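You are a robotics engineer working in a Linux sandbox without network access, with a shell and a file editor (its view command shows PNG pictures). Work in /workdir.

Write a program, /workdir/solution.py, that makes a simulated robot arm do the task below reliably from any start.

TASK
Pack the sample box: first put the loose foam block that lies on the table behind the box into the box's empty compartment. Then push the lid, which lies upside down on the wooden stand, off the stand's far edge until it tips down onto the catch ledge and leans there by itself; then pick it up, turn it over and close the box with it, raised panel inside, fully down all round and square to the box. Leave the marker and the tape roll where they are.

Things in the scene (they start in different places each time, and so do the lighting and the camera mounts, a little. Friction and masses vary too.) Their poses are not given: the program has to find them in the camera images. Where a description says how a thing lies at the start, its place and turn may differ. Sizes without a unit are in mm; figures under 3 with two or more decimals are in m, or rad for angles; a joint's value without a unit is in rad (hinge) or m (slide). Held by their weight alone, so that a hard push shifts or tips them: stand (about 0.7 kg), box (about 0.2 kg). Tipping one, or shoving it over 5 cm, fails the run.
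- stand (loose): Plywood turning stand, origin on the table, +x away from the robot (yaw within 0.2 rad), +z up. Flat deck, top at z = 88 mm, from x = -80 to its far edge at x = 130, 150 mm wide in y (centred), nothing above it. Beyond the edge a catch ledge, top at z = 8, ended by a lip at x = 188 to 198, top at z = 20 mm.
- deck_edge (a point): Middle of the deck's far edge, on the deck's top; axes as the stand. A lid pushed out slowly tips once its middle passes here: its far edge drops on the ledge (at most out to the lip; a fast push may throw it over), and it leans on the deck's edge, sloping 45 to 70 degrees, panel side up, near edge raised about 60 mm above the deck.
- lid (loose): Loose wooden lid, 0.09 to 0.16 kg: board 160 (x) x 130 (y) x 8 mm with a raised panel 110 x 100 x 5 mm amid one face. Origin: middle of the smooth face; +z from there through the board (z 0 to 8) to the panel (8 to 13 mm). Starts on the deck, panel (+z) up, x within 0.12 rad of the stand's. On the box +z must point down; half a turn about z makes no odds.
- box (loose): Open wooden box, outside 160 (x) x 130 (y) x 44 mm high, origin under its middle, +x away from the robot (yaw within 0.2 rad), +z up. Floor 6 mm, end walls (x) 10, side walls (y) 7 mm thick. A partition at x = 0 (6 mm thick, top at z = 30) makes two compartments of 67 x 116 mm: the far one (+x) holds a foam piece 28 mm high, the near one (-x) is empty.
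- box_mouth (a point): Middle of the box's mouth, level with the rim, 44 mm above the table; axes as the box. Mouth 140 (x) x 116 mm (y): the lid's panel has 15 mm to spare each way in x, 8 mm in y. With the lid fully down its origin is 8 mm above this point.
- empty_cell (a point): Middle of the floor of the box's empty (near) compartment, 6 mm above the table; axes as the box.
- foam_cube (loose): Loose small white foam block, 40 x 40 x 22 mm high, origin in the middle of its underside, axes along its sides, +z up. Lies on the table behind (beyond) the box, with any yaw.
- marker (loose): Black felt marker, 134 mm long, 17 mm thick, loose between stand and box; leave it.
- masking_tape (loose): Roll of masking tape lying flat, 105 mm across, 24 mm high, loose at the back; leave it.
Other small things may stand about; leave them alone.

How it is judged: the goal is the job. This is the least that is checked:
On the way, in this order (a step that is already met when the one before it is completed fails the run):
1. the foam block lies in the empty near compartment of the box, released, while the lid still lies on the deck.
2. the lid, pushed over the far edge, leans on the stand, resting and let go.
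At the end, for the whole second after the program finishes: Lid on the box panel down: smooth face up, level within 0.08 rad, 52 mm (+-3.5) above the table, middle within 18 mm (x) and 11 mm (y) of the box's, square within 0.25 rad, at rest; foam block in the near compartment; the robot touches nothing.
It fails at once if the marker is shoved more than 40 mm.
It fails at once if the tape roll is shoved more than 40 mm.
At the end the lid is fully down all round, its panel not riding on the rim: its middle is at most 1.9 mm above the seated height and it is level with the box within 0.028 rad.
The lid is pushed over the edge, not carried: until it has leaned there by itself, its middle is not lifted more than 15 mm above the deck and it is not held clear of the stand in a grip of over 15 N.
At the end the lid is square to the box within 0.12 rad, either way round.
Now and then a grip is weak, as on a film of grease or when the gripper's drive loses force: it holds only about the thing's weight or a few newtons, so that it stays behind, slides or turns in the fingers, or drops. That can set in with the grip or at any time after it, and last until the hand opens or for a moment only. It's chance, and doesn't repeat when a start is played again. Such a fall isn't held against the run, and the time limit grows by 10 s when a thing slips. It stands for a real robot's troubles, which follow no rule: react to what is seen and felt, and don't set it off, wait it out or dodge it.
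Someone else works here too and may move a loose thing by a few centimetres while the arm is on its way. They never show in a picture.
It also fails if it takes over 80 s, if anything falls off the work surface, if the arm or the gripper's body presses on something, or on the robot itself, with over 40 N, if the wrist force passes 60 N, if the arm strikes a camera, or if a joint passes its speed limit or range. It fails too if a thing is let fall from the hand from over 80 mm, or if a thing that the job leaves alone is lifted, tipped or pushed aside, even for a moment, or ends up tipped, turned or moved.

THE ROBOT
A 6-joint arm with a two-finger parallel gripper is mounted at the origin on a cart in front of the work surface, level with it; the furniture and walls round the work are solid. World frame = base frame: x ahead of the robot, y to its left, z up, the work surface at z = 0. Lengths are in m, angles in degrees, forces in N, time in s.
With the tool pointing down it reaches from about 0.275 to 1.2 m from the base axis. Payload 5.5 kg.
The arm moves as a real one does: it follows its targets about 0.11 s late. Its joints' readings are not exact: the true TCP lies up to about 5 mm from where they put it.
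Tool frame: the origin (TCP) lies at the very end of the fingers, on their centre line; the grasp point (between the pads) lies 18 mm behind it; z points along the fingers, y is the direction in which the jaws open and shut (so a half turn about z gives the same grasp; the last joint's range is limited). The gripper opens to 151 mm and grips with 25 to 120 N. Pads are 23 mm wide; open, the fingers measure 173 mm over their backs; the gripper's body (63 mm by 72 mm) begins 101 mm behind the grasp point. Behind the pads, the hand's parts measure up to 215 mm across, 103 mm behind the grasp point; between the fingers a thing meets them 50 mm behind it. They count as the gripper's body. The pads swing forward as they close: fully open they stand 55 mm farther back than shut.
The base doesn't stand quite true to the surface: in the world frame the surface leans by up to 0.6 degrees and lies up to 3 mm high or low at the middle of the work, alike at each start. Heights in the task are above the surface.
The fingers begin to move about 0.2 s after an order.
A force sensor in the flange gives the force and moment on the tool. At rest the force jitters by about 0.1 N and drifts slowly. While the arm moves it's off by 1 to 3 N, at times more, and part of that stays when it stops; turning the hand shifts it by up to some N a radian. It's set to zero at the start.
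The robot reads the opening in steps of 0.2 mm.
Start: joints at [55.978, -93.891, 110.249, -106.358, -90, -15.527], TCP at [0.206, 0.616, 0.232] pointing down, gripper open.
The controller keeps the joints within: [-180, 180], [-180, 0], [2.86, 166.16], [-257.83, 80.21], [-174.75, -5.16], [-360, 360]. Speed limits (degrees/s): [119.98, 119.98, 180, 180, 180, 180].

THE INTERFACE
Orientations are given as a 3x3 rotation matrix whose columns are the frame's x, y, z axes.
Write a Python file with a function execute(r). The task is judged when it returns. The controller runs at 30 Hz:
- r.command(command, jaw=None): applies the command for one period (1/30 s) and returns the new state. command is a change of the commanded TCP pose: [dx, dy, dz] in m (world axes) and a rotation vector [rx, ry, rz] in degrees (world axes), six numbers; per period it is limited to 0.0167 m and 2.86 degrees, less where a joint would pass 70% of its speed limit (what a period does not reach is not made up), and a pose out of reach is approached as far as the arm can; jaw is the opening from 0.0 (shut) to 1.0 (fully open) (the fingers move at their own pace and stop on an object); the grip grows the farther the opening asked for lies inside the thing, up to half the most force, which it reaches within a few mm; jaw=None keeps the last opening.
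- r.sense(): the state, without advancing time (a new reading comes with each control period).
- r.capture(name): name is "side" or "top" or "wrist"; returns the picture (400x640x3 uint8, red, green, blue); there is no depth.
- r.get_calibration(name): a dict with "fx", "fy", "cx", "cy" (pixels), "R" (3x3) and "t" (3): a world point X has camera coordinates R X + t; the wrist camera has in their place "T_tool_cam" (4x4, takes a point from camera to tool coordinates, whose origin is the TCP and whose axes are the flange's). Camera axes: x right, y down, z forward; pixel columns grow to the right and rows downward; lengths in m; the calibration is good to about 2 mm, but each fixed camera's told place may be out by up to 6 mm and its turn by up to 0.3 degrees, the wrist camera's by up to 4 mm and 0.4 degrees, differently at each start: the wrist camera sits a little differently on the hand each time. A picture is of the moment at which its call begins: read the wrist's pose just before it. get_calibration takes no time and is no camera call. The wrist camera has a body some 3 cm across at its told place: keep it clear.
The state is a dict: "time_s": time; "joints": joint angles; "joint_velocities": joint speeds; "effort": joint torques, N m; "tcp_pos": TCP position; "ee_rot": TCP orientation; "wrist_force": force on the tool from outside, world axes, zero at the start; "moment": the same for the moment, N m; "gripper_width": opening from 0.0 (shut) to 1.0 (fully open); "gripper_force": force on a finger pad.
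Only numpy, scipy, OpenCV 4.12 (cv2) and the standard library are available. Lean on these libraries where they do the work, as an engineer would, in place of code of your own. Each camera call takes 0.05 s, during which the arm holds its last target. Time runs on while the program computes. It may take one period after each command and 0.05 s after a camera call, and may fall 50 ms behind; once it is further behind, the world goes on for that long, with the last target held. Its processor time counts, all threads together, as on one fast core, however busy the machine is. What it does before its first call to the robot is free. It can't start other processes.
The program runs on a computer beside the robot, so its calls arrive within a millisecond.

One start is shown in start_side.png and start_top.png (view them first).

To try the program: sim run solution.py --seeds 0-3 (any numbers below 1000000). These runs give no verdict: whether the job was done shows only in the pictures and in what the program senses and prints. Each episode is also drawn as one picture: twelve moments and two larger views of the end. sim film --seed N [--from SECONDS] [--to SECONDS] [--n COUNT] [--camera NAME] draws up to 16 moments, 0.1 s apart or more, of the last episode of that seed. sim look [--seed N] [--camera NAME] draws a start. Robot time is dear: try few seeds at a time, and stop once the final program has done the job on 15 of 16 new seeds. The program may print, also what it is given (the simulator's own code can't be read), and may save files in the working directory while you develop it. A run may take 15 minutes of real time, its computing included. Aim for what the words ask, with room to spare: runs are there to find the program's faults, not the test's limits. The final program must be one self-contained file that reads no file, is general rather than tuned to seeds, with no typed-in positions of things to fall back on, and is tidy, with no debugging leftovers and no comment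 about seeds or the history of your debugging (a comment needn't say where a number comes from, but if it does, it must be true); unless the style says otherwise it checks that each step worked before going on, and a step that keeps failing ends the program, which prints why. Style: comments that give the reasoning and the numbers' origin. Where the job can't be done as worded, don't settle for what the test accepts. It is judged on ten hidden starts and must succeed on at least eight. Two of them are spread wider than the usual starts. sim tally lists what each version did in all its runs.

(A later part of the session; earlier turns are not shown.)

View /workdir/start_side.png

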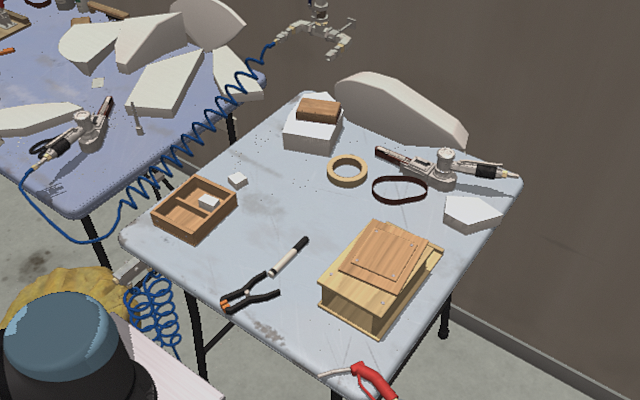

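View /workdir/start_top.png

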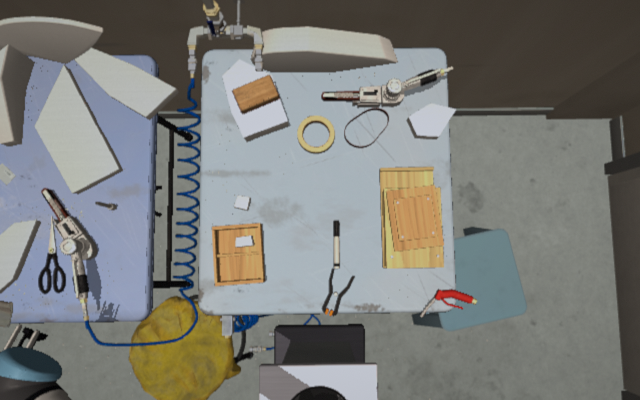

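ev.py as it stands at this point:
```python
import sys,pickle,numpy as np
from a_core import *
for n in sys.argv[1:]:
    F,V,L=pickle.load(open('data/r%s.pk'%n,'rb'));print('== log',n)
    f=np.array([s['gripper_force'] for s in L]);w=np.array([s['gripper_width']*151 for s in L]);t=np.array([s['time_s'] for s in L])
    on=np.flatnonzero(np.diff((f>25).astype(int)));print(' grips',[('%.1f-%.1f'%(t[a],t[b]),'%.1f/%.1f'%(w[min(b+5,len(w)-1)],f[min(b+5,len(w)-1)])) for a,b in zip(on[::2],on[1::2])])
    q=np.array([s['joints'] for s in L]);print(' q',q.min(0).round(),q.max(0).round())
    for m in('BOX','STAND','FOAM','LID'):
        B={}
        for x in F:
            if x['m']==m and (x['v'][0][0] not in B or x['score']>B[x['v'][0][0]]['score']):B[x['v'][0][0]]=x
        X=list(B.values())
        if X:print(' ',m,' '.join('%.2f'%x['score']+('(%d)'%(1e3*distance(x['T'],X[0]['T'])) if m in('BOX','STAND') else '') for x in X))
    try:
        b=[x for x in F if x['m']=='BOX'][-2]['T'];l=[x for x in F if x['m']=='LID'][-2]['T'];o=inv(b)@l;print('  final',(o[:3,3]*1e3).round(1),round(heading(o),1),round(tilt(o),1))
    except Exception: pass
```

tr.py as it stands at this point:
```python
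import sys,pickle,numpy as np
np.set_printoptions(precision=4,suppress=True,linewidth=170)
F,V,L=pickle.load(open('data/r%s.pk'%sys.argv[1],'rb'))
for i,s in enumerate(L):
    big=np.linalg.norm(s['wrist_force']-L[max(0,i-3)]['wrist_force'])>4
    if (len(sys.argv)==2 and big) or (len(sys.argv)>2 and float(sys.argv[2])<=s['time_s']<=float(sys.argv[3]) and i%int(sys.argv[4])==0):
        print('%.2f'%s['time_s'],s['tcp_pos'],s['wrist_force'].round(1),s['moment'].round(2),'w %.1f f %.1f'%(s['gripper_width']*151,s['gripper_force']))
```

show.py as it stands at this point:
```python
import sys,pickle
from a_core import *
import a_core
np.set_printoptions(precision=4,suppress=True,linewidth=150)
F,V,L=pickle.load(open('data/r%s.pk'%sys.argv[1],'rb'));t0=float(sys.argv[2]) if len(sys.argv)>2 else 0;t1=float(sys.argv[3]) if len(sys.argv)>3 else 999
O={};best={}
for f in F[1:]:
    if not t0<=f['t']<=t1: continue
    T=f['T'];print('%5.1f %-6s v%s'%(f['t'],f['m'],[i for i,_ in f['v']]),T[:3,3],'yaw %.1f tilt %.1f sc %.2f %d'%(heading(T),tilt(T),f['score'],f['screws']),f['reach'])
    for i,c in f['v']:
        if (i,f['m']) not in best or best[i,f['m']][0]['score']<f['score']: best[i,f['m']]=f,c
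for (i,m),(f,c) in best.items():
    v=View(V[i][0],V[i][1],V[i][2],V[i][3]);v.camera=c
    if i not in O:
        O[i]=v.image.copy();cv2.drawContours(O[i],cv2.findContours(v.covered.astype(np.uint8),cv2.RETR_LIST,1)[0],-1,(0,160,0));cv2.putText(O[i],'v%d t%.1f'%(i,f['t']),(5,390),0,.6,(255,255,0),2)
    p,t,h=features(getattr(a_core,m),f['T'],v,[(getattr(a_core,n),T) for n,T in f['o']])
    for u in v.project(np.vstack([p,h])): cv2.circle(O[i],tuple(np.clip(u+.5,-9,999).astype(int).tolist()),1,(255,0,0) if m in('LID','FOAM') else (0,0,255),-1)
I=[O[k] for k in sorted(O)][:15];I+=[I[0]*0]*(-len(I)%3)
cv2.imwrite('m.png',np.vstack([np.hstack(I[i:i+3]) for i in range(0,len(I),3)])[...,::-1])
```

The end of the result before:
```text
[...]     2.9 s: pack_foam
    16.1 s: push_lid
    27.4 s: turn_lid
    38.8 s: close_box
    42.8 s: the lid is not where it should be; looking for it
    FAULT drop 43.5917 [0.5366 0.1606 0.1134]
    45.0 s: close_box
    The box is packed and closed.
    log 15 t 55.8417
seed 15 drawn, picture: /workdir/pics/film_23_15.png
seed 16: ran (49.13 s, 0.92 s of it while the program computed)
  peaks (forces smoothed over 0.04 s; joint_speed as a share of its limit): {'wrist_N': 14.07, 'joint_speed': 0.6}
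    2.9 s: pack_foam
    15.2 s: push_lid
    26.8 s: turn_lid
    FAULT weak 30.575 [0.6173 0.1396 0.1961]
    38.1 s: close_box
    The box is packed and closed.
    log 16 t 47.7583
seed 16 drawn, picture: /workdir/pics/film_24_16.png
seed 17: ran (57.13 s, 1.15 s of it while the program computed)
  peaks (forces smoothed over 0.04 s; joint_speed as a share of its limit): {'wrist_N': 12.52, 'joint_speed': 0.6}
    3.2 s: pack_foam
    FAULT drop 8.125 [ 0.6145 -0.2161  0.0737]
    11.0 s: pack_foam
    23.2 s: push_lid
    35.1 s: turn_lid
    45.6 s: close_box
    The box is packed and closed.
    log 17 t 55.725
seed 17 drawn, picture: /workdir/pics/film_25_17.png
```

```bash
cd /workdir; python3 ev.py 14 15 16 17; python3 tr.py 15 42 43.2 2; python3 tr.py 14 40 42 5;python3 tr.py 14;python3 tr.py 15;  python3 tr.py 16 30.5 36 10; python3 tr.py 16 41 44 4;python3 show.py 14 41 60
```

View /workdir/m.png

```text
== log 14
 grips [('6.2-11.3', '50.9/0.0'), ('27.6-34.0', '148.3/0.0'), ('38.9-40.5', '137.0/0.0'), ('48.7-53.7', '147.2/0.0')]
 q [ -79. -118.   88. -174.  -99. -265.] [ 56. -56. 157. -61. -33. -16.]
  BOX 0.66(0) 0.65(7) 0.62(1) 0.67(0) 0.64(2) 0.59(2) 0.64(1)
  STAND 0.82(0) 0.78(1) 0.82(4) 0.99(3)
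  FOAM 0.62 0.49 0.51 0.59
  LID 0.76 0.76 0.73 0.66 0.63 0.60 0.57 0.78 0.69 0.56 0.71
  final [-1.7 -1.6 53.4] -0.8 179.9
== log 15
 grips [('6.8-12.7', '50.9/0.0'), ('29.9-37.0', '148.3/0.0'), ('42.0-42.3', '129.9/4.2'), ('50.5-54.6', '147.4/0.0')]
 q [ -37. -116.  107. -232. -118. -214.] [ 56. -68. 156. -70. -56. -16.]
  BOX 0.78(0) 0.82(13) 0.82(1) 0.79(0) 0.80(1) 0.74(0) 0.75(0)
  STAND 0.83(0) 0.81(1) 0.88(1) 0.77(1) 0.85(1)
  FOAM 0.63 0.60 0.63 0.69
  LID 0.84 0.82 0.66 0.69 0.60 0.60 0.64 0.64 0.68 0.60 0.60 0.61 0.67
  final [ 0.9 -5.3 54.5] -0.4 179.7
== log 16
 grips [('6.8-11.8', '50.9/0.0'), ('29.3-31.0', '129.9/23.1'), ('41.4-46.6', '147.6/0.0')]
 q [ -38. -117.  109. -240. -106. -228.] [ 56. -68. 161. -70. -59. -16.]
  BOX 0.71(0) 0.77(3) 0.76(0) 0.75(0) 0.64(0) 0.73(0)
  STAND 0.85(0) 0.82(2) 0.77(1) 0.73(1)
  FOAM 0.67 0.62 0.59 0.59
  LID 0.84 0.82 0.67 0.68 0.73 0.68 0.65 0.64 0.73 0.75
  final [-0.  -0.3 51.2] -0.5 179.8
== log 17
 grips [('7.0-8.3', '42.0/0.0'), ('14.9-19.6', '50.9/0.0'), ('37.7-44.0', '148.3/0.0'), ('48.8-54.5', '147.6/0.0')]
 q [ -52. -123.  101. -221.  -96. -234.] [ 56. -63. 159. -69. -64. -16.]
  BOX 0.76(0) 0.75(3) 0.77(0) 0.77(0) 0.77(0) 0.64(0) 0.73(0)
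  STAND 0.82(0) 0.77(1) 0.67(1) 0.75(1)
  FOAM 0.75 0.57 0.72 0.63 0.53 0.58
  LID 0.79 0.81 0.70 0.69 0.73 0.64 0.67 0.66 0.74 0.75
  final [-0.9 -0.  51.1] -0.6 179.8
42.06 [0.5368 0.1606 0.0671] [-2.1  0.8  0.6] [ 0.09 -0.01  0.03] w 127.9 f 68.2
42.12 [0.537  0.1606 0.0676] [-4.6  0.2  7.6] [-0.02  0.96  0.02] w 127.2 f 93.2
42.19 [0.5369 0.1606 0.0678] [-1.7  0.  -1. ] [-0.03 -0.13  0.04] w 127.2 f 94.3
42.26 [0.5366 0.1606 0.0678] [-2.2 -0.  -1.2] [-0.02 -0.04  0.02] w 129.2 f 27.5
42.33 [0.5365 0.1606 0.068 ] [-1.4  0.3 -0.6] [ 0.05 -0.13  0.04] w 129.9 f 5.5
42.39 [0.5366 0.1606 0.0683] [-2.3 -0.2  0.1] [-0.05  0.06  0.03] w 129.9 f 4.5
42.46 [0.5366 0.1606 0.0685] [-2.2  0.1 -0.2] [-0.03 -0.01  0.02] w 129.9 f 4.0
42.52 [0.5365 0.1606 0.0688] [-1.5  0.5 -0.5] [ 0.07 -0.24  0.03] w 129.7 f 3.8
42.59 [0.537  0.1606 0.0703] [1.5 2.2 5.1] [ 0.39 -1.09  0.02] w 126.8 f 4.6
42.66 [0.5372 0.1606 0.0717] [-0.8  1.8 12.1] [ 0.21 -0.09 -0.01] w 125.0 f 8.0
42.73 [0.5376 0.1606 0.0711] [-2.8 -0.1  6.9] [-0.3   0.65  0.02] w 125.0 f 3.4
42.79 [0.5374 0.1606 0.0705] [-3.7 -0.4  7.1] [-0.39  0.84  0.04] w 125.0 f 3.5
42.86 [0.5374 0.1606 0.0703] [-3.6 -0.5  7.7] [-0.38  0.98  0.02] w 125.0 f 3.8
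42.92 [0.5374 0.1606 0.0703] [-3.7 -0.2  8.2] [-0.39  1.    0.01] w 125.0 f 3.9
42.99 [0.5374 0.1606 0.0703] [-3.7 -0.4  8. ] [-0.39  1.    0.02] w 125.0 f 3.9
43.06 [0.5372 0.1606 0.07  ] [-2.1  0.2  0.4] [-0.   -0.    0.02] w 133.7 f 0.0
43.12 [0.5371 0.1606 0.0699] [-2.   0.1  0.4] [ 0.   -0.02  0.03] w 142.3 f 0.0
43.19 [0.5371 0.1606 0.0699] [-1.8  0.2  0.3] [-0.01 -0.02  0.03] w 149.2 f 0.0
40.16 [ 0.4965 -0.2102  0.0813] [ 0.9 -1.8 -3.3] [-0.29  0.02 -0.  ] w 127.7 f 99.4
40.33 [ 0.4944 -0.1649  0.0824] [-0.4  1.2 -1.5] [-0.05  0.02  0.02] w 127.7 f 99.4
40.49 [ 0.492  -0.1151  0.0825] [-0.   0.2 -0.7] [-0.01  0.03  0.03] w 127.7 f 99.5
40.66 [ 0.4896 -0.0652  0.0825] [ 0.6 -0.8  0.6] [-0.02  0.04  0.03] w 137.0 f 0.0
40.83 [ 0.4871 -0.0152  0.0825] [-0.5 -0.2 -0.8] [-0.01  0.03  0.01] w 137.0 f 0.0
40.99 [0.4846 0.0333 0.0825] [0.5 5.3 1.3] [0.93 0.07 0.03] w 125.0 f 0.0
41.16 [0.4838 0.045  0.0825] [ 1.1  0.7 -0.4] [0.04 0.03 0.03] w 125.0 f 0.0
41.33 [0.4838 0.0453 0.0825] [ 1.2  0.1 -0.5] [-0.01  0.04  0.01] w 125.0 f 0.0
41.49 [0.4838 0.0452 0.0825] [ 1.   0.1 -0.5] [-0.02  0.03  0.03] w 138.1 f 0.0
41.66 [0.4838 0.0452 0.0825] [ 1.3 -0.  -0.9] [-0.01  0.01  0.03] w 150.9 f 0.0
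41.83 [0.4834 0.0453 0.0898] [ 1.4  0.3 -3. ] [-0.02  0.03  0.01] w 150.9 f 0.0
41.99 [0.4833 0.0453 0.126 ] [ 1.4  1.2 -1.9] [-0.   -0.03  0.03] w 150.9 f 0.0
6.30 [0.6265 0.1769 0.0034] [-0.9  0.1  4.2] [-0.16  0.7   0.01] w 34.7 f 57.0
6.60 [0.6264 0.1769 0.0036] [ 0.6  0.3 -0.7] [-0.01  0.02  0.02] w 34.3 f 61.2
6.63 [0.6263 0.1769 0.004 ] [ 1.1  0.8 -1.3] [-0.02  0.    0.02] w 34.3 f 61.2
10.97 [0.4411 0.1675 0.0079] [-0.   1.   4.8] [-0.09  0.46  0.02] w 34.3 f 61.7
11.00 [0.4412 0.1674 0.0078] [-7.1  0.6 17.2] [-0.27  3.36  0.01] w 34.5 f 63.0
11.03 [0.4412 0.1674 0.0078] [-4.2  1.  10.1] [-0.09  2.25  0.01] w 34.3 f 62.2
11.07 [0.4411 0.1675 0.0079] [1.1 0.9 0.2] [-0.05  0.06  0.01] w 34.3 f 61.1
11.10 [0.4411 0.1675 0.0081] [ 0.9  0.7 -0. ] [-0.03  0.03  0.03] w 34.3 f 61.2
11.13 [0.4411 0.1675 0.0082] [0.9 0.9 0.2] [-0.01  0.01  0.03] w 34.3 f 61.2
18.84 [ 0.4159 -0.2422  0.0792] [-1.8  3.4  7.9] [ 0.74  1.05 -0.08] w 80.1 f 3.9
18.88 [ 0.4159 -0.2423  0.0792] [-4.   6.1 13.4] [ 1.51  1.86 -0.15] w 80.1 f 6.7
18.91 [ 0.4159 -0.2423  0.0792] [-2.9  6.   9.8] [ 1.58  1.54 -0.1 ] w 80.1 f 5.0
18.94 [ 0.4159 -0.2423  0.0793] [1.  1.  0.6] [0.1  0.11 0.01] w 80.1 f 0.3
18.98 [ 0.4159 -0.2423  0.0795] [0.9 0.6 0.1] [-0.01  0.04  0.02] w 80.1 f 0.0
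19.01 [ 0.4159 -0.2423  0.0795] [0.9 0.7 0.2] [-0.04  0.05  0.02] w 80.1 f 0.0
33.67 [ 0.5063 -0.249   0.0837] [-0.1  0.4  3. ] [-1.28 -1.48  0.  ] w 128.6 f 103.5
33.71 [ 0.5063 -0.249   0.0836] [-0.1  0.5  5.2] [-0.78 -1.16  0.01] w 128.6 f 104.6
33.81 [ 0.5063 -0.249   0.0839] [-0.5  0.9 -0.2] [-2.07 -1.92 -0.  ] w 128.6 f 101.9
33.84 [ 0.5063 -0.249   0.084 ] [-0.5  1.1 -0.9] [-2.22 -2.01 -0.03] w 128.6 f 101.7
40.99 [0.4846 0.0333 0.0825] [0.5 5.3 1.3] [0.93 0.07 0.03] w 125.0 f 0.0
41.02 [0.4842 0.039  0.0824] [0.4 4.4 0.2] [0.71 0.09 0.03] w 125.0 f 0.0
47.83 [ 0.4725 -0.0386 -0.0308] [-4.   1.6 12.4] [-0.21  2.14 -0.05] w 146.9 f 6.1
47.87 [ 0.4725 -0.0387 -0.031 ] [-8.8  4.2 23.4] [ 0.56  3.96 -0.1 ] w 146.9 f 11.7
47.90 [ 0.4725 -0.0388 -0.031 ] [-8.4  5.1 21.5] [ 0.96  3.8  -0.09] w 146.9 f 11.0
47.97 [ 0.4724 -0.0387 -0.0306] [-1.7  2.   4.4] [-0.08  1.3  -0.01] w 146.9 f 2.1
48.00 [ 0.4724 -0.0387 -0.0305] [-0.4  1.1  1.8] [-0.34  0.8  -0.01] w 146.9 f 0.9
48.03 [ 0.4724 -0.0387 -0.0304] [0.5 0.5 0.8] [-0.47  0.52  0.01] w 146.9 f 0.4
48.07 [ 0.4724 -0.0387 -0.0304] [1.1 0.7 0.3] [-0.52  0.37  0.  ] w 146.9 f 0.2
48.87 [ 0.4707 -0.0421 -0.0118] [-5.2  2.1 10.4] [0.32 2.35 0.34] w 127.5 f 86.6
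48.90 [ 0.4707 -0.0421 -0.0117] [-4.9  1.6 10. ] [0.21 2.21 0.34] w 127.2 f 91.3
48.93 [ 0.4707 -0.0421 -0.0116] [-3.4  1.2  6.9] [-0.07  1.71  0.25] w 127.2 f 93.1
48.97 [ 0.4706 -0.0421 -0.0114] [-1.1  0.6  2.6] [-0.4   1.04  0.14] w 127.0 f 96.1
49.00 [ 0.4706 -0.0421 -0.0112] [ 0.9  0.4 -0.8] [-0.54  0.38  0.05] w 127.0 f 98.3
49.03 [ 0.4705 -0.0421 -0.011 ] [ 1.1  0.7 -0.9] [-0.5   0.38  0.05] w 127.0 f 98.5
49.07 [ 0.4705 -0.0421 -0.0108] [ 1.   0.4 -1.3] [-0.5   0.37  0.04] w 127.0 f 98.5
54.40 [0.4746 0.1676 0.0988] [ 1.6 -0.1  2.1] [ 0.01 -0.29  0.02] w 150.9 f 0.0
12.34 [ 0.5047 -0.1672  0.0113] [-10.    1.3  16. ] [1.56 2.39 0.01] w 34.1 f 62.7
12.38 [ 0.5047 -0.1672  0.0112] [-14.1   4.2  25.7] [2.71 4.09 0.02] w 34.1 f 63.7
12.41 [ 0.5047 -0.1672  0.0113] [-11.    2.6  16.8] [2.08 2.89 0.  ] w 34.1 f 62.6
12.44 [ 0.5047 -0.1672  0.0114] [-4.6 -1.4  1.7] [ 0.2   0.2  -0.01] w 34.1 f 61.0
12.47 [ 0.5047 -0.1672  0.0115] [-3.8 -2.1  0.6] [ 0.01 -0.06  0.  ] w 34.1 f 60.9
12.51 [ 0.5047 -0.1672  0.0116] [-4.1 -2.2  0.7] [ 0.03 -0.06 -0.01] w 34.1 f 60.9
13.18 [ 0.5049 -0.1673  0.0497] [-3.9 -2.1  3.1] [ 0.02 -0.08 -0.01] w 50.9 f 0.0
20.73 [0.4764 0.1907 0.0788] [-8.7 -1.7 10.8] [-0.31  1.91 -0.2 ] w 80.1 f 5.2
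20.76 [0.4764 0.1907 0.0789] [-7.7 -1.7  7.6] [-0.15  1.44 -0.17] w 80.1 f 3.6
20.82 [0.4764 0.1907 0.0791] [-3.6 -1.9  0.6] [ 0.03 -0.07  0.01] w 80.1 f 0.0
20.86 [0.4764 0.1907 0.0792] [-3.9 -1.9  0.6] [ 0.04 -0.09  0.02] w 80.1 f 0.0
30.16 [0.6372 0.1581 0.1042] [-1.1  7.3  0.1] [1.54 1.99 1.71] w 128.6 f 99.7
30.26 [0.6371 0.158  0.1042] [-0.8 -2.2 -2.6] [ 0.66  2.5  -0.03] w 128.6 f 100.7
33.32 [0.5291 0.1718 0.1943] [-1.2 -3.   1.5] [-2.25 -1.8  -0.06] w 128.6 f 100.9
42.09 [0.537  0.1606 0.0675] [-6.   0.9  9. ] [0.04 1.54 0.03] w 127.5 f 88.8
42.12 [0.537  0.1606 0.0676] [-4.6  0.2  7.6] [-0.02  0.96  0.02] w 127.2 f 93.2
42.16 [0.537  0.1606 0.0677] [-2.7  0.7  4.7] [0.02 0.35 0.02] w 127.2 f 94.9
42.19 [0.5369 0.1606 0.0678] [-1.7  0.  -1. ] [-0.03 -0.13  0.04] w 127.2 f 94.3
42.23 [0.5367 0.1606 0.0678] [-2.4 -0.  -1.7] [-0.04  0.    0.04] w 127.5 f 83.8
42.26 [0.5366 0.1606 0.0678] [-2.2 -0.  -1.2] [-0.02 -0.04  0.02] w 129.2 f 27.5
42.56 [0.5367 0.1606 0.0694] [0.3 1.5 3.8] [ 0.32 -0.86  0.02] w 128.8 f 3.7
42.59 [0.537  0.1606 0.0703] [1.5 2.2 5.1] [ 0.39 -1.09  0.02] w 126.8 f 4.6
42.66 [0.5372 0.1606 0.0717] [-0.8  1.8 12.1] [ 0.21 -0.09 -0.01] w 125.0 f 8.0
42.69 [0.5376 0.1606 0.0716] [-2.6  0.5  8.2] [-0.28  0.6   0.03] w 125.0 f 3.8
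42.73 [0.5376 0.1606 0.0711] [-2.8 -0.1  6.9] [-0.3   0.65  0.02] w 125.0 f 3.4
42.76 [0.5375 0.1606 0.0707] [-3.2 -0.6  6.3] [-0.34  0.74  0.04] w 125.0 f 3.2
43.02 [0.5374 0.1606 0.0702] [-2.3  0.4  0.7] [-0.01  0.03  0.02] w 128.8 f 0.0
43.06 [0.5372 0.1606 0.07  ] [-2.1  0.2  0.4] [-0.   -0.    0.02] w 133.7 f 0.0
43.09 [0.5371 0.1606 0.07  ] [-1.9  0.2  0.2] [-0.02 -0.01  0.03] w 138.1 f 0.0
43.76 [0.5364 0.1606 0.1698] [-1.9  1.5  1.9] [-0.03 -0.11  0.02] w 150.9 f 0.0
50.58 [0.5314 0.1586 0.0674] [-5.4  0.7  9.1] [0.06 1.57 0.02] w 127.5 f 89.1
50.62 [0.5315 0.1586 0.0675] [-4.1  0.6  7.6] [-0.01  0.97  0.02] w 127.2 f 93.3
50.65 [0.5314 0.1586 0.0676] [-2.4  0.4  4.8] [0.02 0.36 0.01] w 127.2 f 95.0
50.68 [0.5314 0.1586 0.0677] [-1.1  0.2  0.2] [ 0.01 -0.28  0.03] w 127.2 f 98.3
50.72 [0.5312 0.1586 0.0677] [-2.3  0.2 -1.4] [-0.02 -0.03  0.02] w 127.0 f 99.0
50.75 [0.5311 0.1586 0.0678] [-2.2  0.3 -1.4] [-0.02 -0.04  0.03] w 127.0 f 99.0
54.27 [ 0.5443 -0.1709  0.0201] [-7.1  0.2  6.8] [ 0.47  1.14 -0.1 ] w 127.0 f 99.7
54.31 [ 0.5443 -0.171   0.02  ] [-9.6  0.9 10.9] [ 0.45  1.97 -0.16] w 127.0 f 100.2
54.34 [ 0.5443 -0.171   0.02  ] [-7.   0.6  6.8] [ 0.59  1.07 -0.12] w 127.0 f 99.9
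54.38 [ 0.5443 -0.1709  0.0202] [-4.  -2.1  0.1] [-0.07 -0.07  0.01] w 127.0 f 99.3
54.41 [ 0.5442 -0.1709  0.0203] [-4.1 -2.2 -0.3] [-0.04 -0.09  0.01] w 127.0 f 99.1
54.44 [ 0.5442 -0.1709  0.0203] [-4.3 -2.1 -0.5] [-0.01 -0.07  0.  ] w 127.0 f 99.1
30.77 [0.5947 0.1432 0.2013] [4.2 4.9 3.4] [0.48 1.5  0.15] w 128.8 f 101.4
31.11 [0.5418 0.1514 0.1959] [ 5.6  4.4 -0.9] [0.35 0.47 0.09] w 129.9 f 23.5
31.44 [0.5069 0.1623 0.1976] [ 3.7  3.2 -1.3] [-0.29 -0.77  0.01] w 130.1 f 19.5
31.77 [0.4796 0.1717 0.1999] [ 3.2  3.3 -3.9] [-1.07 -1.58 -0.01] w 130.1 f 17.7
32.22 [0.4754 0.1734 0.2006] [ 2.5  3.9 -2.8] [-1.05 -1.59 -0.03] w 130.1 f 17.6
32.55 [0.4885 0.166  0.1949] [ 1.   6.  -0.6] [-1.23 -1.53 -0.08] w 130.1 f 17.6
32.88 [0.514  0.1485 0.1648] [ 1.5  3.7 -4. ] [-2.37 -1.68 -0.06] w 130.1 f 17.6
33.22 [0.519  0.142  0.1292] [ 1.1  4.5 -4.5] [-2.84 -1.49  0.01] w 130.1 f 17.6
33.67 [0.5195 0.1416 0.1255] [ 1.2  4.9 -2.3] [-2.55 -1.34 -0.04] w 130.1 f 17.6
34.00 [0.5165 0.1447 0.1057] [ 1.1  5.3 -4.2] [-2.89 -1.51 -0.03] w 130.1 f 17.6
34.33 [0.5151 0.1462 0.0965] [ 0.8  5.6 -3.3] [-2.85 -1.5  -0.03] w 130.1 f 17.6
34.67 [0.5151 0.1462 0.0954] [ 0.8  5.4 -3.2] [-2.83 -1.48 -0.04] w 130.1 f 17.6
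35.00 [0.5151 0.1462 0.0934] [ 0.8  5.2 -3.5] [-2.85 -1.49 -0.03] w 130.1 f 17.6
35.33 [0.5151 0.1462 0.0914] [ 0.7  5.2 -3.1] [-2.84 -1.48 -0.02] w 130.1 f 17.6
35.67 [0.5151 0.1462 0.0894] [ 0.8  5.2 -3.3] [-2.86 -1.48 -0.02] w 130.1 f 17.6
36.00 [0.5151 0.1462 0.0874] [ 1.1  5.4 -2.9] [-2.84 -1.5  -0.03] w 130.1 f 17.6
41.03 [0.5139 0.1532 0.0583] [ 2.7  1.4 -0.6] [ 0.05 -0.08  0.07] w 138.1 f 0.0
41.17 [0.5139 0.1532 0.0609] [ 2.9  1.  -0.9] [ 0.05 -0.09  0.06] w 134.8 f 0.0
41.30 [0.5139 0.1533 0.0633] [ 3.6  1.3 -0. ] [ 0.12 -0.28  0.07] w 131.4 f 0.2
41.43 [0.5138 0.1532 0.0654] [ 2.6  1.4 -0.7] [ 0.04 -0.04  0.06] w 128.6 f 50.8
41.57 [0.5141 0.1532 0.0662] [3.5 1.5 1.6] [ 0.06 -0.27  0.05] w 127.5 f 97.3
41.70 [0.5138 0.1533 0.0663] [ 3.2  1.4 -1.4] [ 0.05 -0.12  0.05] w 127.2 f 99.0
41.83 [0.5135 0.1533 0.0678] [ 2.5  1.4 -1.9] [ 0.04 -0.09  0.06] w 127.2 f 99.1
41.97 [0.5136 0.1533 0.074 ] [ 2.8  1.5 -1. ] [ 0.03 -0.08  0.05] w 127.2 f 99.1
42.10 [0.5138 0.1533 0.0798] [ 2.9  1.4 -0. ] [ 0.03 -0.09  0.06] w 127.2 f 99.1
42.23 [0.5138 0.1533 0.0812] [ 3.1  1.4 -1.1] [ 0.04 -0.1   0.07] w 127.2 f 99.1
42.37 [0.5137 0.1526 0.0813] [ 2.9  2.2 -1.3] [ 0.19 -0.08  0.05] w 127.2 f 99.1
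42.50 [0.5139 0.1447 0.0818] [ 3.1  3.2 -1.6] [ 0.37 -0.08  0.06] w 127.2 f 99.1
42.63 [0.5148 0.1214 0.0825] [ 3.1  4.2 -0.3] [ 0.34 -0.09  0.06] w 127.2 f 99.1
42.77 [0.5161 0.0853 0.0829] [ 4.4  3.2 -0.9] [ 0.15 -0.12  0.07] w 127.2 f 99.1
42.90 [0.5174 0.0456 0.0829] [ 4.2  1.5 -1.1] [ 0.13 -0.14  0.06] w 127.2 f 99.1
43.03 [0.5187 0.0057 0.083 ] [4.6 3.7 1.2] [ 0.15 -0.16  0.08] w 127.2 f 99.1
43.17 [ 0.52   -0.0343  0.0829] [5.1 4.8 0.4] [ 0.2  -0.16  0.07] w 127.2 f 99.1
43.30 [ 0.5213 -0.0742  0.0829] [ 3.7  5.8 -0.5] [ 0.2  -0.13  0.05] w 127.2 f 99.1
43.43 [ 0.5227 -0.1123  0.0811] [3.8 3.5 1.1] [ 0.03 -0.15  0.04] w 127.2 f 99.1
43.57 [ 0.5235 -0.1395  0.0714] [ 4.2  4.3 -0.5] [-0.08 -0.14  0.04] w 127.2 f 99.1
43.70 [ 0.5235 -0.1506  0.058 ] [ 4.   5.9 -1.6] [ 0.06 -0.14  0.01] w 127.2 f 99.1
43.83 [ 0.5232 -0.1521  0.0508] [ 3.8  6.5 -1.4] [ 0.27 -0.13  0.02] w 127.2 f 99.1
 42.9 STAND  v[18, 19] [ 0.4608 -0.2413  0.0042] yaw 8.2 tilt 0.4 sc 0.99 0 0.004
 42.9 STAND  v[18, 19] [ 0.4608 -0.2413  0.0042] yaw 8.2 tilt 0.4 sc 0.99 0 0.06
 42.9 BOX    v[18, 19] [0.4767 0.1675 0.0015] yaw 4.8 tilt 0.3 sc 0.64 0 0.004
 43.0 BOX    v[18, 19] [0.4767 0.1675 0.0015] yaw 4.8 tilt 0.3 sc 0.64 0 0.06
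 43.0 LID    v[18, 19] [ 0.6019 -0.2277  0.0752] yaw 7.3 tilt 51.5 sc 0.62 0 (0.002, 0.04)
 43.2 LID    v[18] [ 0.4575 -0.2252  0.0942] yaw 7.7 tilt 0.0 sc 0.47 0 (0.1, 0.07)
 43.2 LID    v[18, 19] [ 0.4592 -0.2326  0.0919] yaw 9.9 tilt 0.0 sc 0.46 0 0.004
 43.2 LID    v[18, 19] [ 0.4593 -0.2323  0.1015] yaw 9.9 tilt 180.0 sc 0.53 0 0.004
 43.8 LID    v[18] [ 0.4955 -0.0609  0.0168] yaw -25.6 tilt 12.6 sc 0.59 0 0.045
 43.9 LID    v[18, 19] [ 0.4961 -0.0609  0.0172] yaw -25.7 tilt 12.2 sc 0.61 0 0.004
 43.9 LID    v[18, 19] [ 0.4953 -0.0624  0.0248] yaw -25.8 tilt 167.9 sc 0.78 0 0.004
 45.1 LID    v[20] [ 0.4944 -0.0608  0.0216] yaw -25.8 tilt 168.6 sc 0.69 0 0.004
 45.1 LID    v[20] [ 0.4944 -0.0608  0.0216] yaw -25.8 tilt 168.6 sc 0.69 0 0.06
 51.5 LID    v[21] [-0.0303 -0.0101 -0.0001] yaw -98.3 tilt 90.0 sc 0.54 0 0.002
 51.5 LID    v[21] [-0.0217 -0.0112 -0.0003] yaw -107.5 tilt 90.0 sc 0.56 0 0.02
 51.6 BOX    v[22] [0.4795 0.1694 0.0015] yaw 4.6 tilt 0.3 sc 0.59 0 0.004
 51.6 BOX    v[22] [0.4795 0.1694 0.0015] yaw 4.6 tilt 0.3 sc 0.59 0 0.06
 54.9 LID    v[23] [0.4765 0.1681 0.0548] yaw 4.7 tilt 179.7 sc 0.71 0 0.004
 54.9 LID    v[23] [0.4765 0.1681 0.0548] yaw 4.7 tilt 179.7 sc 0.71 0 0.06
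 54.9 BOX    v[24] [0.4783 0.1697 0.0015] yaw 5.5 tilt 0.3 sc 0.64 0 0.004
 55.0 BOX    v[24] [0.4783 0.1697 0.0015] yaw 5.5 tilt 0.3 sc 0.64 0 0.06
```

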